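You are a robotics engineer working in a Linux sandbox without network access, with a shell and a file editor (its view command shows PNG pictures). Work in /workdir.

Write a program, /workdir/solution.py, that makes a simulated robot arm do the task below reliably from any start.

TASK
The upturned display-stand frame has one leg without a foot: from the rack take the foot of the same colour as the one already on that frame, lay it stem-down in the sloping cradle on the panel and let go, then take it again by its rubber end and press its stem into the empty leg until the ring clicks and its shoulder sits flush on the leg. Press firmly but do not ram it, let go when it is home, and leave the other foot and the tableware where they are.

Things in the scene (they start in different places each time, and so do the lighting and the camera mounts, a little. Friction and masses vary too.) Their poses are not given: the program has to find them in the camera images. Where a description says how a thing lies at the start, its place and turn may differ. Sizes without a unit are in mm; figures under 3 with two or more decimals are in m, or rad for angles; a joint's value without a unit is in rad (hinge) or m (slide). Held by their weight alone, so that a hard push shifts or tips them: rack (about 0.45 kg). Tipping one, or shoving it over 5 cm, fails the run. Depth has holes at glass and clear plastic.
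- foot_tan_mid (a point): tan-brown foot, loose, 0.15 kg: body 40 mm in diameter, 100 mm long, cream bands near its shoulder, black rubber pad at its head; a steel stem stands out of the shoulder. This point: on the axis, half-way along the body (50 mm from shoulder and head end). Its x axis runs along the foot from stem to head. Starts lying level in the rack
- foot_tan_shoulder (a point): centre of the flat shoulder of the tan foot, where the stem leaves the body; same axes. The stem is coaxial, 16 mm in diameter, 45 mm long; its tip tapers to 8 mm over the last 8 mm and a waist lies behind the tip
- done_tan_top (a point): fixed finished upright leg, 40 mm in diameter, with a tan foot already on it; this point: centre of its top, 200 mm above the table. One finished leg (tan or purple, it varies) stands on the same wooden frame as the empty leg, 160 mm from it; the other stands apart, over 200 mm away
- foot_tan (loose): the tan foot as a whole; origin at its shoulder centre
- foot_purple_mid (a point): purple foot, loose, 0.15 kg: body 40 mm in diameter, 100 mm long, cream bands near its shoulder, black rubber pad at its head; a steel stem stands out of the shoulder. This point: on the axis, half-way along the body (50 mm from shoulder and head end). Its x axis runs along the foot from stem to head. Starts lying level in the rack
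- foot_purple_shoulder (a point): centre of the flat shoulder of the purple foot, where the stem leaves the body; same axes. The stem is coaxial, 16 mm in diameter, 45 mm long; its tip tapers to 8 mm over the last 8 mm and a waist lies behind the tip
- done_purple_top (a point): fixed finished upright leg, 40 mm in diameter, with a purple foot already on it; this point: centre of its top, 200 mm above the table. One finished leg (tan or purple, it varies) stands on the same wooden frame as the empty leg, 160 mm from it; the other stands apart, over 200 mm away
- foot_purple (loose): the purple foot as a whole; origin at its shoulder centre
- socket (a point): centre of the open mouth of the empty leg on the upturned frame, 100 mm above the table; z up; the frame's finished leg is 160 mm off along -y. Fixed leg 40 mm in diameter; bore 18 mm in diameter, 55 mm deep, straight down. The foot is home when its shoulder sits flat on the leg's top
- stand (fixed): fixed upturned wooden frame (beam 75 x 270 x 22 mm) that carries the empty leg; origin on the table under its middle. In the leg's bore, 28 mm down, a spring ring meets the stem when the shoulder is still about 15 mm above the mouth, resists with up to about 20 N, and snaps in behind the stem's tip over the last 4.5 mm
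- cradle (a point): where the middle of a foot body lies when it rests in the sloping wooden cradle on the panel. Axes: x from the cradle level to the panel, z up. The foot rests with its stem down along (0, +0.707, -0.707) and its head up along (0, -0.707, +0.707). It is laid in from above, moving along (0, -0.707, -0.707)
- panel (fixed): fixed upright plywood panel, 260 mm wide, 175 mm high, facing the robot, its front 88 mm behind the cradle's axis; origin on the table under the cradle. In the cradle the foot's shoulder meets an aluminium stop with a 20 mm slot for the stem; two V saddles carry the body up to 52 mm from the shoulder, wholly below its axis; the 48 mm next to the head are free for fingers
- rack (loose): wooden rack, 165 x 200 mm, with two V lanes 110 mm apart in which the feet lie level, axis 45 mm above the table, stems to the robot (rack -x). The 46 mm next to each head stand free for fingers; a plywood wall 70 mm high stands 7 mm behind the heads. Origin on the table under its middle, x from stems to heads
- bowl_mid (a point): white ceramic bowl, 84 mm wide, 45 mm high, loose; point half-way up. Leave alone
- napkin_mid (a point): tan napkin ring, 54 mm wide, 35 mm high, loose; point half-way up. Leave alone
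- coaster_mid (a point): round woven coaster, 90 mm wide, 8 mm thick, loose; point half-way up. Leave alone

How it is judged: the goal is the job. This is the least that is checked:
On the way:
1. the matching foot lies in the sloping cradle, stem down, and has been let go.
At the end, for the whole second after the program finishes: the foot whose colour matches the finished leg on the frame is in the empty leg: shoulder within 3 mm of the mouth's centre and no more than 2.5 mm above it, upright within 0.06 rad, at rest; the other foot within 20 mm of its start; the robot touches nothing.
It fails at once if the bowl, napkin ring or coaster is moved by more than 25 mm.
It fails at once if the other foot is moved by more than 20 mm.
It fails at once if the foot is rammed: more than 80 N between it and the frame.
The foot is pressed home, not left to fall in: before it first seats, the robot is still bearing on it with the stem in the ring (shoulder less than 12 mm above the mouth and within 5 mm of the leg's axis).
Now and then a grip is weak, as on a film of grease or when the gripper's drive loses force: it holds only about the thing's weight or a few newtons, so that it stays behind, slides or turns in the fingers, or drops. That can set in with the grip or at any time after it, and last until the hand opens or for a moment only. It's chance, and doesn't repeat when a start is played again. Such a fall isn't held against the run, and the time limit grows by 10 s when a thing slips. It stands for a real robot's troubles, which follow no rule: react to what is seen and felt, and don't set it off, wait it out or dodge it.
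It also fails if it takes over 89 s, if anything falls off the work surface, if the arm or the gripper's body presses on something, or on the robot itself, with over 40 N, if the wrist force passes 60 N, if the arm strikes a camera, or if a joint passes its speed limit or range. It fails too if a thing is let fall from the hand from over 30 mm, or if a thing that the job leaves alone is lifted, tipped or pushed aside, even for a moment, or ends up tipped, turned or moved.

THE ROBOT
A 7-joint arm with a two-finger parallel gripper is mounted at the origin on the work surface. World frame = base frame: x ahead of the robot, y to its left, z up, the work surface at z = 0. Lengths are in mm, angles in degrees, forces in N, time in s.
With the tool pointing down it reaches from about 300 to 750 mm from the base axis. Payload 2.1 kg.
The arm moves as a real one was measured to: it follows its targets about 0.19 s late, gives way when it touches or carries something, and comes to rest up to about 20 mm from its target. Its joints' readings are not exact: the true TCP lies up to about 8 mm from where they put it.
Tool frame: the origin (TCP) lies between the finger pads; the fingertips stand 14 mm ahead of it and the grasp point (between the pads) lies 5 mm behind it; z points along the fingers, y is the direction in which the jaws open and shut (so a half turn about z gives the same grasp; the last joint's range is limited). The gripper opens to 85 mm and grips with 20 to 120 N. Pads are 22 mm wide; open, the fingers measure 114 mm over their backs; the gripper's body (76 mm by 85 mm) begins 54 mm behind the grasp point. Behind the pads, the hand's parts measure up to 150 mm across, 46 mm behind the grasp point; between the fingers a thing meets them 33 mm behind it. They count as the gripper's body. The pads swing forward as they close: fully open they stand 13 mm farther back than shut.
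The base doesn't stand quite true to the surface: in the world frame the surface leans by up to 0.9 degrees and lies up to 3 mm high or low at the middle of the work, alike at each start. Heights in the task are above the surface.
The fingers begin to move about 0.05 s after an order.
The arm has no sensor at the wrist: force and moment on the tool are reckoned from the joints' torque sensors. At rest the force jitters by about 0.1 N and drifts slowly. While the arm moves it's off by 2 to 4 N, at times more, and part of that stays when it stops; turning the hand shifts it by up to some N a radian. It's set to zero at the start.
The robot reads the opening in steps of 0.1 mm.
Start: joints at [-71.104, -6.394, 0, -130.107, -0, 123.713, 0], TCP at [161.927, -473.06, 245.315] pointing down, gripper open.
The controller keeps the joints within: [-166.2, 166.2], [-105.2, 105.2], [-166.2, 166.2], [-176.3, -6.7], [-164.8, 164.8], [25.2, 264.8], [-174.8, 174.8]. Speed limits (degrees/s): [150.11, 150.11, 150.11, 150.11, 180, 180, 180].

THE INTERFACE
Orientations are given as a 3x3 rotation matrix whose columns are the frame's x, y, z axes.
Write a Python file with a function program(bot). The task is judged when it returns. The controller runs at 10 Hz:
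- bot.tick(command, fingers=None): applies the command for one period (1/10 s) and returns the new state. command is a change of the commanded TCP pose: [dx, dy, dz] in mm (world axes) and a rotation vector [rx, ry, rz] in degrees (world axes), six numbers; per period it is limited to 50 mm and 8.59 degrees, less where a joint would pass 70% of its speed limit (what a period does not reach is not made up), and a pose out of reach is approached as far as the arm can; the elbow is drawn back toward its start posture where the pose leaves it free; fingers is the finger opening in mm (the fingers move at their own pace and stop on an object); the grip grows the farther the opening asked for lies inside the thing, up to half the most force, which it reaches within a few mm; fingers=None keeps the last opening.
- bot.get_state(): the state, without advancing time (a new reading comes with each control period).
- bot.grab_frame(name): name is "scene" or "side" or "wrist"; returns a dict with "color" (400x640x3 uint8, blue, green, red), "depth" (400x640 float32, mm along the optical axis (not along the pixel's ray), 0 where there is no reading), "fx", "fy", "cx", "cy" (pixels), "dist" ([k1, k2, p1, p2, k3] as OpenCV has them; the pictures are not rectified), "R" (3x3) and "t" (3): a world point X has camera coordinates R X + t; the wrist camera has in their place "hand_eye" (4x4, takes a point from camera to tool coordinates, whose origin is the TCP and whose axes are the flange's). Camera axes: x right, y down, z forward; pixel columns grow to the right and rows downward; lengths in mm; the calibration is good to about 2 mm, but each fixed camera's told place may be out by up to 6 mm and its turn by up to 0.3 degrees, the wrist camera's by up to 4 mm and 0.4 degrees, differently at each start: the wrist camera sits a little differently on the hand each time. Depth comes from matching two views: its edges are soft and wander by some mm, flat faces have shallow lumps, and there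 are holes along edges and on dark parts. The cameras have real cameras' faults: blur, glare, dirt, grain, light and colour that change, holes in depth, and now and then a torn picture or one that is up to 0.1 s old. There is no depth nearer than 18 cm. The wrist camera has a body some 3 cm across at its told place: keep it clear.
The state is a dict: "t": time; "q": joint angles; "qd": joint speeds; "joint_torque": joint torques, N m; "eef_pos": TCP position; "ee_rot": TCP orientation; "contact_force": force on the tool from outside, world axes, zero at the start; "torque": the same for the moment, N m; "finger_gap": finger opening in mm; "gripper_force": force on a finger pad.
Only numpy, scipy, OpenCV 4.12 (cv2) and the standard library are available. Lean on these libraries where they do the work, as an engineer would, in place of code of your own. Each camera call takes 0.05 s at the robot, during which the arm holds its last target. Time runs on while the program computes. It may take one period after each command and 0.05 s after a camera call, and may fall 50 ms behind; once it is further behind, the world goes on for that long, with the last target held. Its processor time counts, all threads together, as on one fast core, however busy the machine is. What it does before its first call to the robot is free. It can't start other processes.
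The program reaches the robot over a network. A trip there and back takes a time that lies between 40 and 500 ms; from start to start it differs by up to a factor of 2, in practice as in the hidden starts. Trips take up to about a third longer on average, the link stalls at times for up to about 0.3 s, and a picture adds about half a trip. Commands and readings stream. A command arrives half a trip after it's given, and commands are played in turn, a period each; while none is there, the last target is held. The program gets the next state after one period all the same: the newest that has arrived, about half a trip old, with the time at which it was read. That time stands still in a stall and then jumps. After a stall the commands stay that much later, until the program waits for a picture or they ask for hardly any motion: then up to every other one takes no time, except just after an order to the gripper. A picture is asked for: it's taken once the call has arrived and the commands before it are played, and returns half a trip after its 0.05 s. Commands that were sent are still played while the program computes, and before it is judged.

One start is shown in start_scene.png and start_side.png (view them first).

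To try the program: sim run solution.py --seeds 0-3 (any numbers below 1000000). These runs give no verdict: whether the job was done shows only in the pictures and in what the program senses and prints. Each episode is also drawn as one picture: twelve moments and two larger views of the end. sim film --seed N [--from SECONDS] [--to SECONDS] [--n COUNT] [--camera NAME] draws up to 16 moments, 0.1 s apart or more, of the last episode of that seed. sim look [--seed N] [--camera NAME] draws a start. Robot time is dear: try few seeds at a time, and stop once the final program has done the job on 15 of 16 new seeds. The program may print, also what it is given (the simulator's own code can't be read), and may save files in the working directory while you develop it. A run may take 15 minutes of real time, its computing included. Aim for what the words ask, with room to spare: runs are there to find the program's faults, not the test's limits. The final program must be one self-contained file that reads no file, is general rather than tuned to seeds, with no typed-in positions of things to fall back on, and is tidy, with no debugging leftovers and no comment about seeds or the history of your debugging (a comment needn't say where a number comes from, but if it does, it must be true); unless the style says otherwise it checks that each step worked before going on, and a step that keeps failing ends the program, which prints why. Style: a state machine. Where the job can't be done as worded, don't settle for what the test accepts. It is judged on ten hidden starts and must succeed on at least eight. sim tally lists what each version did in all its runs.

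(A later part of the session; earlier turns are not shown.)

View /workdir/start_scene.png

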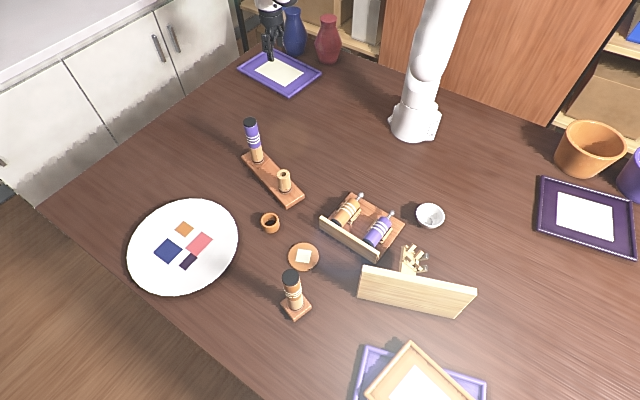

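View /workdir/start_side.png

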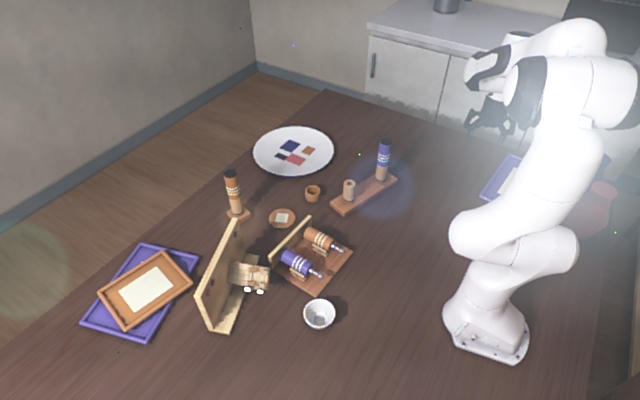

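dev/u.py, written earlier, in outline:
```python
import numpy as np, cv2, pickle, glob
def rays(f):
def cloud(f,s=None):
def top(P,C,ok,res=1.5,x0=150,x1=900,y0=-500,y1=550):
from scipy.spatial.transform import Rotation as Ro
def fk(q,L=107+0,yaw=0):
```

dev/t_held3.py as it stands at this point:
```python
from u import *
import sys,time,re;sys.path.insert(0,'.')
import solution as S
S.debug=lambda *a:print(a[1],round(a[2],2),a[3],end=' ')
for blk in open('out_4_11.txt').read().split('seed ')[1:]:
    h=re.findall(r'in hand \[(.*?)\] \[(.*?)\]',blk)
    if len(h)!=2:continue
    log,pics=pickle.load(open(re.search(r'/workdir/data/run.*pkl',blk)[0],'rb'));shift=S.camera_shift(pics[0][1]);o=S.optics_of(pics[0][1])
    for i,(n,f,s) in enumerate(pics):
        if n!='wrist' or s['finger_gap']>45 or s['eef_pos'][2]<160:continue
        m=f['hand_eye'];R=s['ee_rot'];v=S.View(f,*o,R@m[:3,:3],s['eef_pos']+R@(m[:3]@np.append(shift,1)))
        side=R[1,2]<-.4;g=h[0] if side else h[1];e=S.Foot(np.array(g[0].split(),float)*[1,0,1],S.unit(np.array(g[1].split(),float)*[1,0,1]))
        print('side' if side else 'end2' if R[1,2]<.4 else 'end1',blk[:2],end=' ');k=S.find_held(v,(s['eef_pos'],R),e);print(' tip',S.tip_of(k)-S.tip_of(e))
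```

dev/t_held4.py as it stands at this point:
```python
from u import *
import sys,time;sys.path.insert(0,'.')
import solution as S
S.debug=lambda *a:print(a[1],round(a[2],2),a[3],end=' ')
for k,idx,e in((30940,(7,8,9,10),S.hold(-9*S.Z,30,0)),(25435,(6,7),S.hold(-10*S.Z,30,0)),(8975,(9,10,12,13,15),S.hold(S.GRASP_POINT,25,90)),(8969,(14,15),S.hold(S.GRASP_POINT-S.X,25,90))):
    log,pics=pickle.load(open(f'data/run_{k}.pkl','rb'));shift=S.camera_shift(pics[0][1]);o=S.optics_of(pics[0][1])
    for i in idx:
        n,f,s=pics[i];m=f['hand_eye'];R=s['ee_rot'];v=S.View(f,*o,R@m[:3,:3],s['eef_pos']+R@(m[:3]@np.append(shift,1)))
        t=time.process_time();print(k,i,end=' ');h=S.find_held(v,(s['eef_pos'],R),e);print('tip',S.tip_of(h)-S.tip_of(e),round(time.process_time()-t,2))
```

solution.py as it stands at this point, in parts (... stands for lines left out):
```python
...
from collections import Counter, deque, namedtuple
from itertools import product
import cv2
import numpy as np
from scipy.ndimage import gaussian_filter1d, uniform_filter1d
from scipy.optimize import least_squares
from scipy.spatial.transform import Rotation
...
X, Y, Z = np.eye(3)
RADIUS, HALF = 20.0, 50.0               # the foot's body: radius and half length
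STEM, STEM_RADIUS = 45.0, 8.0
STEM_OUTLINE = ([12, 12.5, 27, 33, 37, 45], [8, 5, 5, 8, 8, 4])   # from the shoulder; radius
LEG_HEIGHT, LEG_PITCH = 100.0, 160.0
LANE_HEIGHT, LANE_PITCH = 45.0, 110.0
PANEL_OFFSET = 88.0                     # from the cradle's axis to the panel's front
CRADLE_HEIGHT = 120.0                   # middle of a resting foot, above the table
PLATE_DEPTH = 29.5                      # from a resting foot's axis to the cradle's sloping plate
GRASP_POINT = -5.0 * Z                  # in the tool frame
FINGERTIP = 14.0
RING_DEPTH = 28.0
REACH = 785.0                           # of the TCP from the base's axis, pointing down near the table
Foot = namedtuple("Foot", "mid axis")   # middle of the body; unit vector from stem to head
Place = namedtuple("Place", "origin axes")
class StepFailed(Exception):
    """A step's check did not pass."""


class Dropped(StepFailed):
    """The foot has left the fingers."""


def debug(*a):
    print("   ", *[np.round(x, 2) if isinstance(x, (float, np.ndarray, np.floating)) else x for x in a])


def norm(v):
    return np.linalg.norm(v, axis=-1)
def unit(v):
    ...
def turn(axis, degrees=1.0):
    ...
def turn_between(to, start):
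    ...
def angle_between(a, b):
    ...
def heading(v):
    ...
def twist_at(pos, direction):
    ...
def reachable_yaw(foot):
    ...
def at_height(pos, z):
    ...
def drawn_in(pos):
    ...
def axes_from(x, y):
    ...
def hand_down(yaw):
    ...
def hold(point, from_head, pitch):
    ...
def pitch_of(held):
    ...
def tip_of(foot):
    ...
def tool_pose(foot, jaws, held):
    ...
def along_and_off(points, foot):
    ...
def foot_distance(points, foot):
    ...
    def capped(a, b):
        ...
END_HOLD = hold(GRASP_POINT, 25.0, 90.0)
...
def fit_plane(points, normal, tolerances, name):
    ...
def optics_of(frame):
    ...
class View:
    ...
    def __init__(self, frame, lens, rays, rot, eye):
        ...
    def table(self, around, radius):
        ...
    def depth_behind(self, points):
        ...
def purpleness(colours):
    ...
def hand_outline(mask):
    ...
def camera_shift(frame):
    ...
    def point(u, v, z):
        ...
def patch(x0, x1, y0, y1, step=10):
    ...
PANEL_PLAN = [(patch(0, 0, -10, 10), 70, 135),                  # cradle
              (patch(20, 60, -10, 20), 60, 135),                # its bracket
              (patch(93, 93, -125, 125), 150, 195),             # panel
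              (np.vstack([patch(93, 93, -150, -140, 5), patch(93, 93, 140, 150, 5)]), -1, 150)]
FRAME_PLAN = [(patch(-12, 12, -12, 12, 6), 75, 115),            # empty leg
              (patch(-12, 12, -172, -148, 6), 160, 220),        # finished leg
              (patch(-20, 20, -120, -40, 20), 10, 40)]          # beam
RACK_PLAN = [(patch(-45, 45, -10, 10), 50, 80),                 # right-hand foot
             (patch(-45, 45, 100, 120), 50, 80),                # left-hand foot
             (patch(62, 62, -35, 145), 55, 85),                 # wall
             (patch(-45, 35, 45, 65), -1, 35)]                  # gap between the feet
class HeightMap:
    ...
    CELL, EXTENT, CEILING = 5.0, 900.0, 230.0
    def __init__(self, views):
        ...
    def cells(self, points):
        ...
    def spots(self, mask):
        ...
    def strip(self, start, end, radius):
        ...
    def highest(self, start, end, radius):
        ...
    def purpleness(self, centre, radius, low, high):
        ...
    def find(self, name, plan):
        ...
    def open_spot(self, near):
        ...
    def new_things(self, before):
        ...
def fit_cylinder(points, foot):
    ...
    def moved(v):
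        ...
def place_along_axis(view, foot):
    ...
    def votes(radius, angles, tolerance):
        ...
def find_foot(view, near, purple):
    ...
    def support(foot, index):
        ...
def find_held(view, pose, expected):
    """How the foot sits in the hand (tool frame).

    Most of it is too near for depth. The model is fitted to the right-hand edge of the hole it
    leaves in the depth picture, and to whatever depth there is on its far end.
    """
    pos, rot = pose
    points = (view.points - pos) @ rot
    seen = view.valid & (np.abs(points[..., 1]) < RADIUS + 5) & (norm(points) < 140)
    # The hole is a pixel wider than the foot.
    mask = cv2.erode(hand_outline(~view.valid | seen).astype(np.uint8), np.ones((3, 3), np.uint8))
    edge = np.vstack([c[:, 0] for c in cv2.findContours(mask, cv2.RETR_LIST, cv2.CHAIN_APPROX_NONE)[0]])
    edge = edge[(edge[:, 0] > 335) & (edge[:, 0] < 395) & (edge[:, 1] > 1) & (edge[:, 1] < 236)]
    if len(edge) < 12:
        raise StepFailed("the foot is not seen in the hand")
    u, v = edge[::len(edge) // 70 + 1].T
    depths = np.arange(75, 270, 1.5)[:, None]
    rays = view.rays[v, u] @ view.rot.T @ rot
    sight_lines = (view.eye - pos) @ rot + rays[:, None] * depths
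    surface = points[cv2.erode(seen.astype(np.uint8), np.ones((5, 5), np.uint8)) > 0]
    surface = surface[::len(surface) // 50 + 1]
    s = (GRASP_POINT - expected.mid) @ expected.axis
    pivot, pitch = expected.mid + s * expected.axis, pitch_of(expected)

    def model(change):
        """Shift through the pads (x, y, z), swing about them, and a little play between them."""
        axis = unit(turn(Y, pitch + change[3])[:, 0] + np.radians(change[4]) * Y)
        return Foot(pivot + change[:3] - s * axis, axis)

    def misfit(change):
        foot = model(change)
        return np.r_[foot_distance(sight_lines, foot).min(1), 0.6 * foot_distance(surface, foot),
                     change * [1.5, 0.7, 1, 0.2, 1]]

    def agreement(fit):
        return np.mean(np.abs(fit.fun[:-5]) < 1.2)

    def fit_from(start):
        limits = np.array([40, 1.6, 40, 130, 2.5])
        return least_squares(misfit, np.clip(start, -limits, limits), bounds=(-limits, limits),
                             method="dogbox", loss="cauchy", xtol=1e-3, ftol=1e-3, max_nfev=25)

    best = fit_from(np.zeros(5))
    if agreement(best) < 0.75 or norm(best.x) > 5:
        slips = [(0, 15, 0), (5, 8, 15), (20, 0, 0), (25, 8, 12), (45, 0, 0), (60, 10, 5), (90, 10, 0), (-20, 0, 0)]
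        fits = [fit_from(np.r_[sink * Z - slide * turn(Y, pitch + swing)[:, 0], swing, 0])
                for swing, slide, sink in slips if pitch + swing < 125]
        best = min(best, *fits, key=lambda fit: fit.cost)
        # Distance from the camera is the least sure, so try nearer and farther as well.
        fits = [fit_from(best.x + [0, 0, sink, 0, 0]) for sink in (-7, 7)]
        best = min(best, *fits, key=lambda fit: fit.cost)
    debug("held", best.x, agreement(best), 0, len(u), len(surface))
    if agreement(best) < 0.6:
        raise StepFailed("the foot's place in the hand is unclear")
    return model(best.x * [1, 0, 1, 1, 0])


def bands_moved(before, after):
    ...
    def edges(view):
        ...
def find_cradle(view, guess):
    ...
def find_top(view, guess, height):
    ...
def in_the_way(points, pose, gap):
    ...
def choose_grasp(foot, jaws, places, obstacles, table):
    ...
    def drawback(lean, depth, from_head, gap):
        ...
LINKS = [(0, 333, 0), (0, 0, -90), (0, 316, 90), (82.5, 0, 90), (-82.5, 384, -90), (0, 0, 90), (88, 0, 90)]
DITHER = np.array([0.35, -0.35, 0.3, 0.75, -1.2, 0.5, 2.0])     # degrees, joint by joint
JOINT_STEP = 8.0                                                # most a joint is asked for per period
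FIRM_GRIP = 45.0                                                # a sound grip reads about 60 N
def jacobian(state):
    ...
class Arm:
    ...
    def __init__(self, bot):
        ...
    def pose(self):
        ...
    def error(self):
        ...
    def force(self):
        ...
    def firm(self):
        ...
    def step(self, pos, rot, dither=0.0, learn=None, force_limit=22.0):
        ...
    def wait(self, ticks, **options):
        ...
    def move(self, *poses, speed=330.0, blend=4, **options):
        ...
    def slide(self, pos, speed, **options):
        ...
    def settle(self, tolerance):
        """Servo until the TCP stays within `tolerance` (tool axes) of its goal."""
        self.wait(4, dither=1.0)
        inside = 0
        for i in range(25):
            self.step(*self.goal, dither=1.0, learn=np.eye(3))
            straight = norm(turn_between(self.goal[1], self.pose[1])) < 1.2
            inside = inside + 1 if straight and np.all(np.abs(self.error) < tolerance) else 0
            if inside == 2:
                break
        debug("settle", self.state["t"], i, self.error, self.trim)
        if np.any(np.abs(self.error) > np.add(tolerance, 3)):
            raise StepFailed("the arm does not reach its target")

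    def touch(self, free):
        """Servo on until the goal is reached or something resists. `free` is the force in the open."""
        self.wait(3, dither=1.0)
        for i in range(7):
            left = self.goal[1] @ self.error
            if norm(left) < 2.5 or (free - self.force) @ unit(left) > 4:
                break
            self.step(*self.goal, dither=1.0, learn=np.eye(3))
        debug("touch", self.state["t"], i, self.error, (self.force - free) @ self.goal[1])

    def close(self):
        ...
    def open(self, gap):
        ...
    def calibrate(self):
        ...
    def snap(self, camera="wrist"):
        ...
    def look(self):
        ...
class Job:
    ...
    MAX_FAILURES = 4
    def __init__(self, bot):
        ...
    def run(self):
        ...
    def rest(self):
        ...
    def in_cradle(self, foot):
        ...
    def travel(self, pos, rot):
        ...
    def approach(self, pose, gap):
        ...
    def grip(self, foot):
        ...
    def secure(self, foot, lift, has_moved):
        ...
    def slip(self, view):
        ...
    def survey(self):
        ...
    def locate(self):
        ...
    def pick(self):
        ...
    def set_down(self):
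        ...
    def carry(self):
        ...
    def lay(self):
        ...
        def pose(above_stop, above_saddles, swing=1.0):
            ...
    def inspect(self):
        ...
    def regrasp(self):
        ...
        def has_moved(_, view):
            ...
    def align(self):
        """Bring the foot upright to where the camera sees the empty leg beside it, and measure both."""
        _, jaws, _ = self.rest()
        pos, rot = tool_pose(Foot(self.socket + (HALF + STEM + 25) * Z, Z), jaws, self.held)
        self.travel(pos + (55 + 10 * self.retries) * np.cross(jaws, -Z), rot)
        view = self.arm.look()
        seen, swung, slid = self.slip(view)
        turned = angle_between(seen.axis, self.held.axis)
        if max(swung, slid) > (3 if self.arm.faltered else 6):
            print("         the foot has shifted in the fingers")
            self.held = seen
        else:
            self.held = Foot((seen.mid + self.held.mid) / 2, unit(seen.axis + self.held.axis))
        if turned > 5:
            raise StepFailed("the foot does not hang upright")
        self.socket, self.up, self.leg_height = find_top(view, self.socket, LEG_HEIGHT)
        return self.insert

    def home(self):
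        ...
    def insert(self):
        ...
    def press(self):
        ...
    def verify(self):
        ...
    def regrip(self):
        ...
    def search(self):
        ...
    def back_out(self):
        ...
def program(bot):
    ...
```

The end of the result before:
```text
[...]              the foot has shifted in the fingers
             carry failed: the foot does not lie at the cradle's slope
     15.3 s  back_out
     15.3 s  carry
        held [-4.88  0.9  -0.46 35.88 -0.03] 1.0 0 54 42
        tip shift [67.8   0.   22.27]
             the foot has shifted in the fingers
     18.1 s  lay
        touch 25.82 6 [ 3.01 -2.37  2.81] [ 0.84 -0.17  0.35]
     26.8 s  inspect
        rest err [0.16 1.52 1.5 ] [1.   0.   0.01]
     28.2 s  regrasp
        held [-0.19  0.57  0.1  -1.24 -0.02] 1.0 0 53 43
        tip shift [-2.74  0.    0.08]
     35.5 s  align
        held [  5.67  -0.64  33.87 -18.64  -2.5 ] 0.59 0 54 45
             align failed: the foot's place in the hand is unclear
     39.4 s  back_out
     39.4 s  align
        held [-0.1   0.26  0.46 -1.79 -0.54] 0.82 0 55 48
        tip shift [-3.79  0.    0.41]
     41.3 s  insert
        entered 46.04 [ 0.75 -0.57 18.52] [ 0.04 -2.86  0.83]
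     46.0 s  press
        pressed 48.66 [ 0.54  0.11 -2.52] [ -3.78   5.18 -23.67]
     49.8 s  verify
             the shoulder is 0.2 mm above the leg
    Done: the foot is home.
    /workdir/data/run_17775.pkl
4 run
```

```bash
cd /workdir; cat > dev/t_al.py <<'E'
from u import *
import sys,glob;sys.path.insert(0,'.')
import solution as S
ims=[]
for k,T in((17775,39.4),(17778,37.2)):
    log,pics=pickle.load(open(f'data/run_{k}.pkl','rb'));shift=S.camera_shift(pics[0][1]);o=S.optics_of(pics[0][1])
    n,f,s=min(pics,key=lambda p:abs(p[2]['t']-T+.4));m=f['hand_eye'];R=s['ee_rot'];v=S.View(f,*o,R@m[:3,:3],s['eef_pos']+R@(m[:3]@np.append(shift,1)))
    P=(v.points-s['eef_pos'])@R;seen=v.valid&(abs(P[...,1])<25)&(S.norm(P)<140)
    c=f['color'].copy();c[~v.valid]//=3;c[seen]=(0,0,255);ims.append(cv2.resize(c[80:300,230:430],None,fx=3,fy=3,interpolation=0))
cv2.imwrite('m.png',np.hstack(ims))
E
python3 dev/t_al.py
```

View /workdir/m.png

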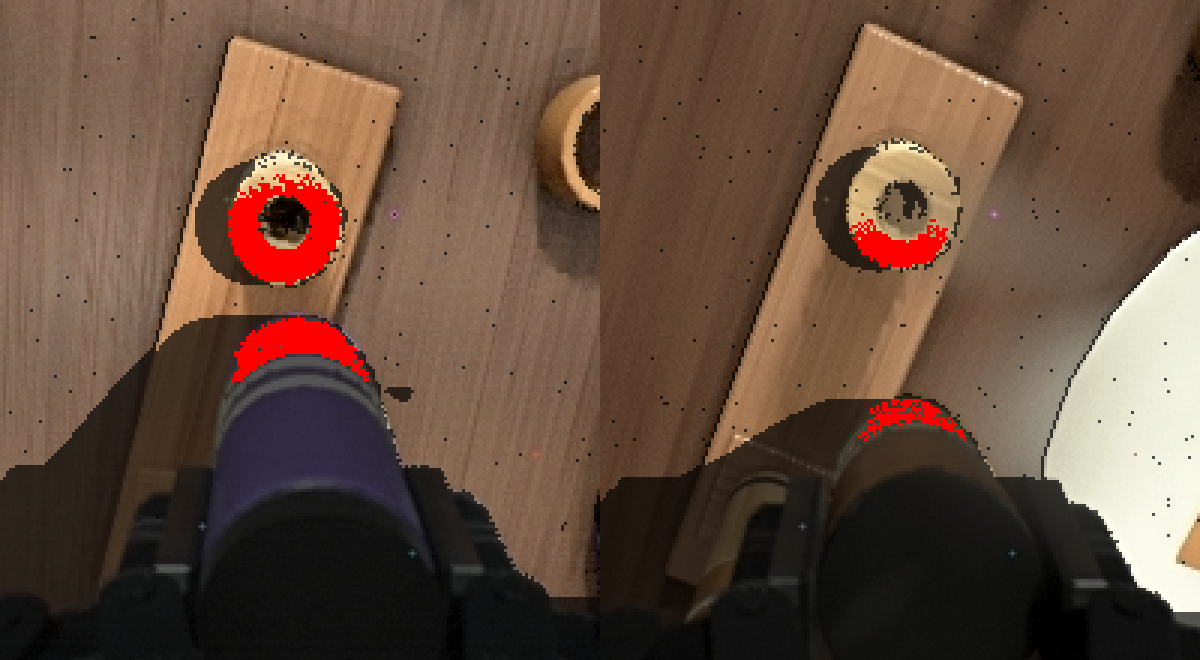

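```bash
cd /workdir; python3 - <<'E'
s=open('solution.py').read()
def rep(a,b):
    global s
    assert s.count(a)==1,(s.count(a),a)
    s=s.replace(a,b)
rep("surface = points[cv2.erode(seen.astype(np.uint8), np.ones((5, 5), np.uint8)) > 0]","surface = points[cv2.erode(mask * seen, np.ones((4, 4), np.uint8)) > 0]")
rep("(HALF + STEM + 25) * Z","(HALF + STEM + 35) * Z")
rep("(55 + 10 * self.retries)","(60 + 10 * self.retries)")
rep("agreement(best) < 0.6:","agreement(best) < 0.65:")
open('solution.py','w').write(s)
E
export OMP_NUM_THREADS=1; python3 dev/t_held3.py | grep end2; python3 dev/t_held4.py | tail -9
cp solution.py dev/solution_debug.py
python3 - <<'E'
import re
s=open('/workdir/solution.py').read()
i=s.index("def debug(");j=s.index("def norm(");s=s[:i]+s[j:]
s=re.sub(r"(?m)^ *debug\(.*\n","",s)
s=s.replace("for i in range(25):","for _ in range(25):").replace("for i in range(7):","for _ in range(7):")
open('/workdir/solution.py','w').write(s)
E
cat solution.py; awk 'length>112' solution.py
```

```text
end2 4: [ 0.06  1.14  0.45 -0.53  0.55] 1.0 0  tip [-1.05  0.    0.46]
end2 5: [ 0.21  0.76  0.18 -0.94  0.25] 1.0 0  tip [-1.76  0.    0.19]
end2 7: [ 0.05  0.86  0.45 -2.47  0.17] 0.99 0  tip [-5.15  0.    0.39]
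end2 8: [-0.25  0.04 -0.52 -1.09 -0.84] 1.0 0  tip [-2.54  0.   -0.52]
end2 9: [ 0.1   0.82  0.72 -0.3   0.12] 1.0 0  tip [-0.54  0.    0.72]
end2 10 [-1.01 -0.01 -0.39 -0.16 -0.55] 1.0 0  tip [-1.34  0.   -0.39]
end2 11 [-1.42 -0.18  0.35 -0.89 -0.29] 1.0 0  tip [-3.28  0.    0.36]
25435 6 [ 0.02  0.73  6.68 57.15  0.48] 0.99 0 tip [ 52.64   0.   103.29] 0.4
25435 7 [ 0.13  0.86  7.56 56.75  0.57] 0.99 0 tip [ 52.07   0.   103.73] 0.31
8975 9 [ 0.1   0.87 -0.06  3.51 -0.41] 1.0 0 tip [ 7.44  0.   -0.29] 0.04
8975 10 [-0.12  0.81 -0.51  3.85 -0.18] 1.0 0 tip [ 7.94  0.   -0.78] 0.04
8975 12 [-0.05  0.32 -0.1  14.72 -1.65] 1.0 0 tip [30.45  0.   -4.04] 0.18
8975 13 [ 0.    0.74 -0.14 15.35 -0.48] 1.0 0 tip [31.78  0.   -4.43] 0.19
8975 15 [-0.14  0.4   0.5  -1.72 -0.35] 1.0 0 tip [-3.73  0.    0.44] 0.04
8969 14 [-0.16  0.14 -0.3   3.67 -0.79] 1.0 0 tip [ 7.52  0.   -0.55] 0.04
8969 15 [ 0.1   0.98  0.83  3.1  -0.04] 0.98 0 tip [6.6  0.   0.66] 0.05
"""Fit the matching foot to the display stand: rack -> sloping cradle -> empty leg.

The fixed cameras tell roughly where things are. Each thing is then measured with the
wrist camera from close by, with the hand already turned as it will be for the action,
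so that the errors of the arm's joints largely cancel. `Job` is the state machine.

Lengths are in mm, angles in degrees, forces in N.
"""
from collections import Counter, deque, namedtuple
from itertools import product

import cv2
import numpy as np
from scipy.ndimage import gaussian_filter1d, uniform_filter1d
from scipy.optimize import least_squares
from scipy.spatial.transform import Rotation

# ------------------------------------------------------------------------------ geometry

X, Y, Z = np.eye(3)
RADIUS, HALF = 20.0, 50.0               # the foot's body: radius and half length
STEM, STEM_RADIUS = 45.0, 8.0
STEM_OUTLINE = ([12, 12.5, 27, 33, 37, 45], [8, 5, 5, 8, 8, 4])   # from the shoulder; radius
LEG_HEIGHT, LEG_PITCH = 100.0, 160.0
LANE_HEIGHT, LANE_PITCH = 45.0, 110.0
PANEL_OFFSET = 88.0                     # from the cradle's axis to the panel's front
CRADLE_HEIGHT = 120.0                   # middle of a resting foot, above the table
PLATE_DEPTH = 29.5                      # from a resting foot's axis to the cradle's sloping plate
GRASP_POINT = -5.0 * Z                  # in the tool frame
FINGERTIP = 14.0
RING_DEPTH = 28.0
REACH = 785.0                           # of the TCP from the base's axis, pointing down near the table

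Foot = namedtuple("Foot", "mid axis")   # middle of the body; unit vector from stem to head
Place = namedtuple("Place", "origin axes")


class StepFailed(Exception):
    """A step's check did not pass."""


class Dropped(StepFailed):
    """The foot has left the fingers."""


def norm(v):
    return np.linalg.norm(v, axis=-1)


def unit(v):
    return v / norm(v)[..., None]


def turn(axis, degrees=1.0):
    return Rotation.from_rotvec(axis * degrees, degrees=True).as_matrix()


def turn_between(to, start):
    return Rotation.from_matrix(to @ start.T).as_rotvec(degrees=True)


def angle_between(a, b):
    return np.degrees(np.arccos(np.clip(a @ b, -1, 1)))


def heading(v):
    return np.degrees(np.arctan2(v[1], v[0]))


def twist_at(pos, direction):
    """Heading of a direction relative to the line from the base, which the last joint supplies."""
    return (heading(direction) - heading(pos) + 180) % 360 - 180


def reachable_yaw(foot):
    """The hand's yaw for a grasp across the foot, kept inside the last joint's range."""
    return heading(foot.mid) + np.clip(twist_at(foot.mid, foot.axis), -168, 168)


def at_height(pos, z):
    return np.append(pos[:2], z)


def drawn_in(pos):
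    """The place itself, or one nearer the base if it is too far out to look from."""
    return np.append(pos[:2] * min(1, (REACH - 45) / norm(pos[:2])), pos[2])


def axes_from(x, y):
    y = unit(y - (y @ x) * x)
    return np.column_stack([x, y, np.cross(x, y)])


def hand_down(yaw):
    return turn(Z, yaw) @ np.diag([1.0, -1.0, -1.0])


def hold(point, from_head, pitch):
    """A foot between the pads (tool frame) whose axis passes `point`, `from_head` below its head.

    At pitch 0 it lies across the fingers, stem toward the camera; at 90 it continues them.
    """
    axis = turn(Y, pitch)[:, 0]
    return Foot(point + (from_head - HALF) * axis, axis)


def pitch_of(held):
    return np.degrees(np.arctan2(-held.axis[2], held.axis[0]))


def tip_of(foot):
    return foot.mid - (HALF + STEM) * foot.axis


def tool_pose(foot, jaws, held):
    """The TCP pose that puts a foot, held as `held`, at `foot`, with the jaws along `jaws`."""
    rot = axes_from(foot.axis, jaws) @ turn(Y, -pitch_of(held))
    return foot.mid - rot @ held.mid, rot


def along_and_off(points, foot):
    d = points - foot.mid
    s = d @ foot.axis
    return s, np.sqrt(np.maximum(np.einsum("...i,...i", d, d) - s * s, 0))


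def foot_distance(points, foot):
    """Signed distance from the foot's surface."""
    def capped(a, b):
        return np.hypot(np.maximum(a, 0), np.maximum(b, 0)) + np.minimum(np.maximum(a, b), 0)

    s, r = along_and_off(points, foot)
    return np.minimum(capped(np.abs(s) - HALF, r - RADIUS),
                      capped(np.abs(s + HALF) - STEM, r - np.interp(-s - HALF, *STEM_OUTLINE)))


END_HOLD = hold(GRASP_POINT, 25.0, 90.0)

# -------------------------------------------------------------------------------- vision


def fit_plane(points, normal, tolerances, name):
    """Point on, and normal of, the main plane in `points`, refitted on ever closer inliers."""
    if len(points) < 100:
        raise StepFailed(f"the {name} is not in view")
    origin = np.median(points, axis=0)
    for tolerance in tolerances:
        near = points[np.abs((points - origin) @ normal) < tolerance]
        if len(near) < 50:
            raise StepFailed(f"the {name} does not look flat")
        origin = near.mean(0)
        least = np.linalg.eigh(np.cov(near.T))[1][:, 0]
        normal = least * np.sign(least @ normal)
    return origin, normal


def optics_of(frame):
    """The camera matrix, and each pixel's ray at unit depth."""
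    lens = np.array([[frame["fx"], 0, frame["cx"]], [0, frame["fy"], frame["cy"]], [0, 0, 1]])
    rows, cols = frame["depth"].shape
    pixels = np.mgrid[:cols, :rows].T.astype(np.float32).reshape(-1, 1, 2)
    flat = cv2.undistortPoints(pixels, lens, np.asarray(frame["dist"])).reshape(rows, cols, 2)
    return lens, np.dstack([flat, np.ones((rows, cols), np.float32)])


class View:
    """A picture from a camera at `eye` with axes `rot`, and its depth as world points."""

    def __init__(self, frame, lens, rays, rot, eye):
        self.colour, self.depth = frame["color"], frame["depth"]
        self.lens, self.distortion, self.rays = lens, np.asarray(frame["dist"]), rays
        self.rot, self.eye = rot, eye
        self.valid = self.depth > 0
        self.points = (rays * self.depth[..., None]) @ rot.T + eye

    def table(self, around, radius):
        p = self.points[::4, ::4][self.valid[::4, ::4]]
        p = p[(np.abs(p[:, 2]) < 25) & (norm(p[:, :2] - around[:2]) < radius)]
        return fit_plane(p, Z, (10, 5, 3, 2.5), "table")

    def depth_behind(self, points):
        """How far behind each world point the seen surface lies; NaN where there is no reading."""
        local = (points - self.eye) @ self.rot
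        pixels = cv2.projectPoints(local, np.zeros(3), np.zeros(3), self.lens, self.distortion)[0]
        u, v = np.rint(pixels[:, 0].T.clip(-1, 9999)).astype(int)
        rows, cols = self.depth.shape
        seen = self.depth[v.clip(0, rows - 1), u.clip(0, cols - 1)]
        known = (seen > 0) & (u >= 0) & (u < cols) & (v >= 0) & (v < rows)
        return np.where(known, seen - local[:, 2], np.nan)


def purpleness(colours):
    """Positive for purple, negative for tan."""
    if len(colours) < 10:
        return 0.0
    blue, green = colours[:, 0].astype(float), colours[:, 1].astype(float)
    return float(np.mean((blue - green) / (blue + green + 20)))


def hand_outline(mask):
    """The part of a wrist-picture mask that hangs together with the hand at the picture's bottom."""
    solid = cv2.morphologyEx(mask.astype(np.uint8), cv2.MORPH_OPEN, np.ones((3, 3), np.uint8))
    labels = cv2.connectedComponents(solid)[1]
    return (labels == np.bincount(labels[-1], solid[-1]).argmax()) & (solid > 0)


def camera_shift(frame):
    """How far the wrist camera sits from its told place (camera axes), from the open fingers.

    The fingers are too near for depth, so they show as a sharp hole in it. Their top edge and
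    their right-hand edges (the left-hand ones carry a stereo shadow) are compared with the
    pixels at which they lie on average.
    """
    top, left, right, distance = 254.2, 259.9, 440.0, 140.0
    mask = hand_outline(frame["depth"] == 0)
    v = np.median(mask[:, np.r_[215:245, 375:405]].argmax(0))
    row = int(min(v, 360))
    u0 = np.median([230 + mask[row + k, 230:].argmin() for k in range(12, 32)])
    u1 = np.median([390 + mask[row + k, 390:].argmin() - 0.9 * (k - 15) for k in range(2, 30)])

    def point(u, v, z):
        return z * np.array([(u - frame["cx"]) / frame["fx"], (v - frame["cy"]) / frame["fy"], 1])

    shift = point(left, top, distance) - point(u0, v, distance * (right - left) / max(u1 - u0, 1))
    if norm(shift) > 6:
        raise StepFailed("the fingers are not seen where they should be")
    return shift


def patch(x0, x1, y0, y1, step=10):
    return np.mgrid[x0:x1 + 1:step, y0:y1 + 1:step].reshape(2, -1).T


# Each fixture from above, in its own frame: patches, and the heights between which each lies.
PANEL_PLAN = [(patch(0, 0, -10, 10), 70, 135),                  # cradle
              (patch(20, 60, -10, 20), 60, 135),                # its bracket
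              (patch(93, 93, -125, 125), 150, 195),             # panel
              (np.vstack([patch(93, 93, -150, -140, 5), patch(93, 93, 140, 150, 5)]), -1, 150)]
FRAME_PLAN = [(patch(-12, 12, -12, 12, 6), 75, 115),            # empty leg
              (patch(-12, 12, -172, -148, 6), 160, 220),        # finished leg
              (patch(-20, 20, -120, -40, 20), 10, 40)]          # beam
RACK_PLAN = [(patch(-45, 45, -10, 10), 50, 80),                 # right-hand foot
             (patch(-45, 45, 100, 120), 50, 80),                # left-hand foot
             (patch(62, 62, -35, 145), 55, 85),                 # wall
             (patch(-45, 35, 45, 65), -1, 35)]                  # gap between the feet


class HeightMap:
    """Height above the table of all that stands around the robot, from several views."""

    CELL, EXTENT, CEILING = 5.0, 900.0, 230.0

    def __init__(self, views):
        clouds, colours = [], []
        for view in views:
            floor, up = view.table(np.zeros(3), self.EXTENT)
            height = (view.points - floor) @ up
            keep = view.valid & (height > 8) & (height < self.CEILING)
            p = np.column_stack([view.points[keep][:, :2], height[keep]])
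            inside = (norm(p[:, :2]) > 200) & (norm(p[:, :2]) < self.EXTENT)
            clouds.append(p[inside])
            colours.append(view.colour[keep][inside])
        self.points, self.colours = np.vstack(clouds), np.vstack(colours)
        grid = np.zeros([int(2 * self.EXTENT / self.CELL)] * 2, np.float32)
        np.maximum.at(grid, self.cells(self.points), self.points[:, 2].astype(np.float32))
        self.height = cv2.medianBlur(grid, 3)

    def cells(self, points):
        index = ((points[..., :2].clip(-self.EXTENT, self.EXTENT - 1) + self.EXTENT) / self.CELL).astype(int)
        return index[..., 0], index[..., 1]

    def spots(self, mask):
        return (np.argwhere(mask) + 0.5) * self.CELL - self.EXTENT

    def strip(self, start, end, radius):
        mask = np.zeros(self.height.shape, np.uint8)
        ends = [tuple(int(i) for i in self.cells(p)[::-1]) for p in (start, end)]
        return cv2.line(mask, *ends, 1, int(2 * radius / self.CELL)) > 0

    def highest(self, start, end, radius):
        return float(self.height[self.strip(start, end, radius)].max())

    def purpleness(self, centre, radius, low, high):
        p = self.points
        near = norm(p[:, :2] - centre[:2]) < radius
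        return purpleness(self.colours[near & (p[:, 2] > low) & (p[:, 2] < high)])

    def find(self, name, plan):
        """Where, within the arm's reach and facing it, the plan matches best."""
        _, low, high = plan[0]
        spots = self.spots((self.height > low) & (self.height < high))
        spots = spots[(spots[:, 0] > 200) & (norm(spots) < REACH)]
        yaws = np.arange(-60, 61, 3.0)
        score = np.zeros((len(yaws), len(spots)))
        for row, yaw in zip(score, yaws):
            for samples, low, high in plan:
                h = self.height[self.cells(spots[:, None] + samples @ turn(Z, yaw)[:2, :2].T)]
                row += ((h > low) & (h < high)).mean(1) / len(plan)
        if score.max(initial=0) < 0.8:
            raise StepFailed(f"the {name} is not recognised")
        best = spots[score.max(0).argmax()]
        i, j = np.nonzero((score > score.max() - 0.03) & (norm(spots - best) < 20))
        return Place(np.append(spots[j].mean(0), 0.0), turn(Z, yaws[i].mean()))

    def open_spot(self, near):
        """The nearest place within easy reach that has room all round for a foot and the hand."""
        room = cv2.distanceTransform((self.height == 0).astype(np.uint8), cv2.DIST_L2, 3) * self.CELL
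        spots = self.spots(room > 110)
        spots = spots[(spots[:, 0] > 200) & (np.abs(norm(spots) - 480) < 120)]
        if not len(spots):
            raise StepFailed("there is no open place on the table")
        return spots[norm(spots - near[:2]).argmin()]

    def new_things(self, before):
        """Where a foot's middle would be in each lump that the earlier map lacks, largest first."""
        grown = self.height - cv2.dilate(before.height, np.ones((3, 3))) > 12
        grown = cv2.morphologyEx(grown.astype(np.uint8), cv2.MORPH_OPEN, np.ones((4, 4), np.uint8))
        count, labels = cv2.connectedComponents(grown)
        lumps = sorted((labels == i for i in range(1, count)), key=lambda lump: -lump.sum())
        return [np.append(self.spots(lump).mean(0), max(np.median(self.height[lump]) - RADIUS, RADIUS))
                for lump in lumps]


def fit_cylinder(points, foot):
    across = np.linalg.svd(foot.axis[None])[2][1:]

    def moved(v):
        return Foot(foot.mid + v[:2] @ across, unit(foot.axis + v[2:] @ across / HALF))

    return moved(least_squares(lambda v: along_and_off(points, moved(v))[1] - RADIUS, np.zeros(4),
                               loss="cauchy", ftol=1e-4).x)


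def place_along_axis(view, foot):
    """Slide and flip a foot along its axis to suit the depth picture; also the share that agrees."""
< truncated lines 352-838 >
... def slip(self, view):
        """The foot as the wrist camera sees it in the hand, and how far its tip is from where it was."""
        seen = find_held(view, self.arm.pose, self.held)
        shift = tip_of(seen) - tip_of(self.held)
        return seen, norm(np.cross(shift, self.held.axis)), abs(shift @ self.held.axis)

    # -- states

    def survey(self):
        arm = self.arm
        arm.calibrate()
        self.map = HeightMap([arm.snap("scene"), arm.snap("side")])
        self.cradle = self.map.find("panel", PANEL_PLAN)
        frame = self.map.find("frame", FRAME_PLAN)
        rack = self.map.find("rack", RACK_PLAN)
        self.socket = frame.origin + LEG_HEIGHT * Z
        wanted = self.map.purpleness(frame.origin - LEG_PITCH * frame.axes[:, 1], 32, 110, 190)
        lanes = [rack.origin + LANE_HEIGHT * Z + y * rack.axes[:, 1] for y in (0, LANE_PITCH)]
        shades = [self.map.purpleness(lane, 30, 50, 75) for lane in lanes]
        if abs(wanted) < 0.02 or np.ptp(shades) < 0.04:
            raise StepFailed("the colours cannot be told apart")
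        self.purple = wanted > 0
        self.foot = Foot(lanes[np.argmax(shades) if self.purple else np.argmin(shades)], rack.axes[:, 0])
        self.map.height[self.map.strip(tip_of(self.foot), self.foot.mid + 20 * self.foot.axis, 30)] = LANE_HEIGHT - 3
        return self.locate

    def locate(self):
        """Measure the loose foot from above."""
        self.fallback = self.search
        mid, axis = self.foot
        over = drawn_in(mid + 40 * unit(at_height(axis, 0)))
        level = max(mid[2] + 130, self.map.highest(over, over, 75) + 30)
        self.travel(at_height(over, level), hand_down(reachable_yaw(self.foot)))
        view = self.arm.look()
        foot = find_foot(view, mid, self.purple) or find_foot(self.arm.snap(), mid, self.purple)
        if foot is None:
            raise StepFailed("the foot is not where it was expected")
        self.foot = foot
        if norm(foot.mid - mid) > 25 or angle_between(foot.axis, axis) > 20:
            self.fallback = self.locate
            raise StepFailed("the foot has moved")
        self.table = view.table(mid, 300)
        points = view.points[view.valid]
        points = np.vstack([points, self.map.points[self.map.points[:, 2] > 110]])
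        points = points[norm(points[:, :2] - mid[:2]) < 120]
        self.obstacles = points[foot_distance(points, foot) > 6]
        return self.pick

    def pick(self):
        """Take the foot across its free end, in the roomiest way, and test the grip with a short lift."""
        self.fallback = self.locate
        foot = self.foot
        if foot.axis[2] < -0.6:
            raise StepFailed("the foot stands on its head")
        jaws = hand_down(reachable_yaw(foot))[:, 1]
        foot = Foot(foot.mid, axes_from(jaws, foot.axis)[:, 1])
        grasp = choose_grasp(foot, jaws, (30, 20, 12), self.obstacles, self.table)
        if grasp:
            self.approach(*grasp)
            level = foot.axis[2] < 0.15
            self.secure(foot, 24 * Z, lambda before, after: level and bands_moved(before, after))
            return self.carry
        grasp = choose_grasp(foot, jaws, (55, 72, 88), self.obstacles, self.table)
        if grasp:
            self.approach(*grasp)
            self.secure(foot, 24 * Z, lambda before, after: False)
            return self.set_down
        raise StepFailed("there is no room for the fingers beside the foot")

    def set_down(self):
        """Move a fallen foot whose head end was hemmed in to open table, to pick it up from there."""
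        arm, (floor, up) = self.arm, self.table
        spot = np.append(self.map.open_spot(arm.goal[0]), 0.0)
        spot = spot + ((floor - spot) @ up + RADIUS) * up
        axis, jaws, _ = hand_down(heading(spot)).T
        self.foot = Foot(spot, axis)
        pos, rot = tool_pose(self.foot, jaws, self.held)
        pos = at_height(pos, max(pos[2], spot[2] - RADIUS + FINGERTIP + 2))
        self.travel(pos + 50 * Z, rot)
        arm.settle((6.0, 6.0, 6.0))
        free = arm.force
        arm.slide(pos, 70.0)
        arm.touch(free)
        arm.open(66.0)
        self.fallback = self.search
        arm.move((pos + 50 * Z, rot), speed=150.0, blend=2)
        return self.locate

    def carry(self):
        """Bring the foot to where the camera sees the cradle beside it, and measure both."""
        arm = self.arm
        rest, jaws, out = self.rest()
        first_look = not self.cradle_measured
        _, rot = tool_pose(rest, jaws, hold(GRASP_POINT, HALF, 0.0) if first_look else self.held)
        self.travel(rest.mid + 20 * rest.axis + 50 * out + 60 * Z + (115 + 12 * self.retries) * jaws, rot)
        view = arm.look()
        if first_look:
            self.cradle, self.cradle_measured = find_cradle(view, self.cradle), True
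        seen, swung, slid = self.slip(view)
        if swung > 7 or slid > 4:
            print("         the foot has shifted in the fingers")
            self.held = seen
        askew = angle_between(arm.goal[1] @ self.held.axis, rest.axis)
        if askew > (8 if first_look and arm.firm else 52):
            raise StepFailed("the foot does not lie at the cradle's slope")
        return self.lay

    def lay(self):
        """Set the shoulder down just above the stop, lay the body on the saddles, and let go.

        A foot that has swung in the fingers comes in at its present slope and is then tipped about
        its shoulder, which works whether the grip has recovered or still lets it swing.
        """
        self.fallback = self.carry
        arm = self.arm
        rest, jaws, out = self.rest()
        shoulder = rest.mid - HALF * rest.axis
        arrival = unit(axes_from(jaws, arm.goal[1] @ self.held.axis)[:, 1])

        def pose(above_stop, above_saddles, swing=1.0):
            axis = unit(rest.axis + swing * (arrival - rest.axis))
            mid = shoulder + above_stop * rest.axis + above_saddles * out + HALF * axis
            return tool_pose(Foot(mid, axis), jaws, self.held)

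        hover, rot = pose(5, 28)
        self.way_out = [(hover + 35 * Z, rot)]
        arm.move((hover + 45 * Z, rot), (hover, rot), speed=180.0, dither=1.0)
        arm.settle((2.5, 1.4, 3.0))
        free = arm.force
        arm.slide(pose(5, 3)[0], 50.0, force_limit=15.0)
        arm.move(*[pose(4, -2, swing) for swing in (1, 0.67, 0.33, 0)], pose(0, -2, 0),
                 speed=50.0, blend=2, dither=1.0)
        arm.touch(free)
        if norm(arm.error) > 11:
            raise StepFailed("the foot does not go into the cradle")
        arm.open(64.0)
        self.fallback, self.way_out = self.inspect, None
        pos, rot = arm.goal
        arm.move((pos + 25 * out + 50 * Z, rot), speed=150.0, blend=2)
        return self.inspect

    def inspect(self):
        """Check that the foot rests in the cradle, and measure it from the side it is taken from."""
        self.fallback = self.search
        rest, jaws, out = self.rest()
        pos, rot = tool_pose(rest, jaws, END_HOLD)
        spot = pos + 55 * rest.axis + 55 * out
        if norm(self.arm.goal[0] - spot) < 120:
            self.arm.move((spot, rot))
        else:
            self.travel(spot, rot)
        self.arm.fingers = 85.0
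        for picture in (self.arm.look, self.arm.snap):
            foot = find_foot(picture(), rest.mid, self.purple)
            if foot is not None and self.in_cradle(foot):
                self.foot = Foot(foot.mid, rest.axis)
                return self.regrasp
        raise StepFailed("the foot is not seen resting in the cradle")

    def regrasp(self):
        """Take the foot by its rubber end, and test the grip with a short lift."""
        self.fallback = self.inspect
        rest, jaws, out = self.rest()

        def has_moved(_, view):
            try:
                return max(self.slip(view)[1:]) > 7
            except StepFailed:
                return True

        self.approach(tool_pose(self.foot, jaws, END_HOLD), 66.0)
        self.secure(self.foot, 28 * out + 5 * rest.axis, has_moved)
        return self.align

    def align(self):
        """Bring the foot upright to where the camera sees the empty leg beside it, and measure both."""
        _, jaws, _ = self.rest()
        pos, rot = tool_pose(Foot(self.socket + (HALF + STEM + 35) * Z, Z), jaws, self.held)
        self.travel(pos + (60 + 10 * self.retries) * np.cross(jaws, -Z), rot)
        view = self.arm.look()
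        seen, swung, slid = self.slip(view)
        turned = angle_between(seen.axis, self.held.axis)
        if max(swung, slid) > (3 if self.arm.faltered else 6):
            print("         the foot has shifted in the fingers")
            self.held = seen
        else:
            self.held = Foot((seen.mid + self.held.mid) / 2, unit(seen.axis + self.held.axis))
        if turned > 5:
            raise StepFailed("the foot does not hang upright")
        self.socket, self.up, self.leg_height = find_top(view, self.socket, LEG_HEIGHT)
        return self.insert

    def home(self):
        return tool_pose(Foot(self.socket + HALF * self.up, self.up), self.rest()[1], self.held)

    def insert(self):
        """Lower the stem into the bore, down to the ring."""
        self.fallback = self.align
        arm, up = self.arm, self.up
        home, rot = self.home()
        home = home + (0, 3, -3)[self.retries % 3] * rot[:, 0]      # the aim is least sure along the pads
        self.way_out = [(home + (STEM + 20) * up, rot)]
        arm.move((home + (STEM + 20) * up, rot), (home + (STEM + 10) * up, rot), speed=150.0, blend=3, dither=1.0)
        arm.settle((0.8, 0.8, 3.0))
        free = arm.force @ up
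        for _ in range(40):
            height = (arm.pose[0] - home) @ up
            if height < 27:
                return self.press
            if arm.force @ up - free > 9:
                break
            arm.step(arm.goal[0] - 2.5 * up, rot, dither=1.0)
        raise StepFailed("the stem does not enter the bore")

    def press(self):
        """Build up the force, more gently as it grows, until the shoulder is down; then let go."""
        self.fallback = self.verify
        arm, up = self.arm, self.up
        home, rot = self.home()
        free = np.clip(arm.force @ up, -5, 0)
        for _ in range(70):
            height, force = (arm.pose[0] - home) @ up, arm.force @ up - free
            if force > (self.press_force if height < 5 else 30):
                break
            arm.step(arm.goal[0] - np.clip(0.13 * (28 - force), 0.7, 2.5) * up, rot, dither=0.6, force_limit=40.0)
        eased = arm.goal[0] + ((arm.pose[0] - arm.goal[0]) @ up - 3) * up
        arm.move((eased, rot), speed=150.0, blend=2, force_limit=np.inf)
        arm.wait(2, force_limit=np.inf)
        arm.open(85.0)
        return self.verify

    def verify(self):
        """Draw back, and check by the height of the foot's top that its shoulder sits on the leg."""
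        pos, rot = self.arm.goal
        jaws = self.rest()[1]
        spot = self.socket + 205 * self.up + (45 - 15 * self.retries) * np.cross(jaws, -Z)
        self.way_out = [(at_height(pos, spot[2] - 40), rot)]
        self.arm.move(*self.way_out, (spot, axes_from(np.cross(jaws, -Z), jaws)), speed=250.0, force_limit=40.0)
        top, _, height = find_top(self.arm.look(), self.socket, 2 * LEG_HEIGHT)
        gap = height - self.leg_height - 2 * HALF
        print(f"         the shoulder is {gap:.1f} mm above the leg")
        if gap < 1.8 and norm(top[:2] - self.socket[:2]) < 8:
            return None
        axis = unit(top - self.socket + RING_DEPTH * self.up)      # on the ring it can lean by its waist
        self.foot = Foot(top - HALF * axis, axis)
        self.fallback, self.way_out = self.regrip, None
        raise StepFailed("the foot is not home")

    def regrip(self):
        """Take a foot that stands in the leg afresh, set it upright, and press it harder."""
        self.fallback = self.verify
        self.approach(tool_pose(self.foot, self.rest()[1], END_HOLD), 70.0)
        self.grip(self.foot)
        home, rot = self.home()
        self.arm.move((home + 20 * self.up, rot), speed=30.0, dither=1.0)
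        self.arm.settle((1.5, 1.5, 4.0))
        self.press_force = 29.0
        return self.press

    def search(self):
        """Find a lost foot among the things that were not there at the start."""
        arm = self.arm
        here, facing = arm.goal
        arm.move((at_height(here, max(here[2], 280)), hand_down(heading(np.cross(facing[:, 1], -Z)))))
        view = arm.look()
        lumps = HeightMap([view, arm.snap("scene"), arm.snap("side")]).new_things(self.map)
        lumps = [lump for lump in lumps if lump[0] > 0 and 270 < norm(lump[:2]) < REACH + 70][:3]
        if any(norm(lump[:2] - self.socket[:2]) < 35 and lump[2] > LEG_HEIGHT + HALF for lump in lumps):
            return self.verify
        for go_closer, lump in product((False, True), lumps):
            if go_closer:
                rot = hand_down(heading(lump))
                self.travel(at_height(drawn_in(lump + 30 * rot[:, 0]), 235), rot)
                view = arm.look()
            foot = find_foot(view, lump, self.purple)
            if foot is not None and norm(foot.mid[:2] - lump[:2]) < 60:
                self.foot = foot
                return self.inspect if self.in_cradle(foot) else self.locate
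        raise StepFailed("the foot is not found within reach")

    def back_out(self):
        """Take the load off, let go unless the foot is to be carried on, and leave by the way in."""
        arm = self.arm
        if arm.forces and norm(arm.force) > 12:
            arm.move(arm.pose, speed=150.0, blend=2, force_limit=np.inf)
            arm.wait(4, force_limit=np.inf)
        carrying = self.fallback in (self.carry, self.align, self.set_down)
        if not carrying and arm.state["finger_gap"] < 2 * RADIUS + 8:
            arm.open(56.0)
        if self.way_out:
            arm.move(*self.way_out, speed=150.0, blend=2)
        return self.fallback


def program(bot):
    Job(bot).run()
        slips = [(0, 15, 0), (5, 8, 15), (20, 0, 0), (25, 8, 12), (45, 0, 0), (60, 10, 5), (90, 10, 0), (-20, 0, 0)]
            cost = drawback(*option) + sum(in_the_way(obstacles, (pos + rise * Z, rot), gap) for rise in (0, 35))
                ticks = max(norm(rest[:3]) * 10 / speed, norm(rest[3:]) / 7, np.abs(joints).max() / JOINT_STEP, 1)
        self.arm.move((start, facing), *middle, (end, rot), (pos, rot), speed=330.0 if self.arm.holding else 400.0, blend=5)
        self.map.height[self.map.strip(tip_of(self.foot), self.foot.mid + 20 * self.foot.axis, 30)] = LANE_HEIGHT - 3
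        arm.move((home + (STEM + 20) * up, rot), (home + (STEM + 10) * up, rot), speed=150.0, blend=3, dither=1.0)
            arm.step(arm.goal[0] - np.clip(0.13 * (28 - force), 0.7, 2.5) * up, rot, dither=0.6, force_limit=40.0)
```

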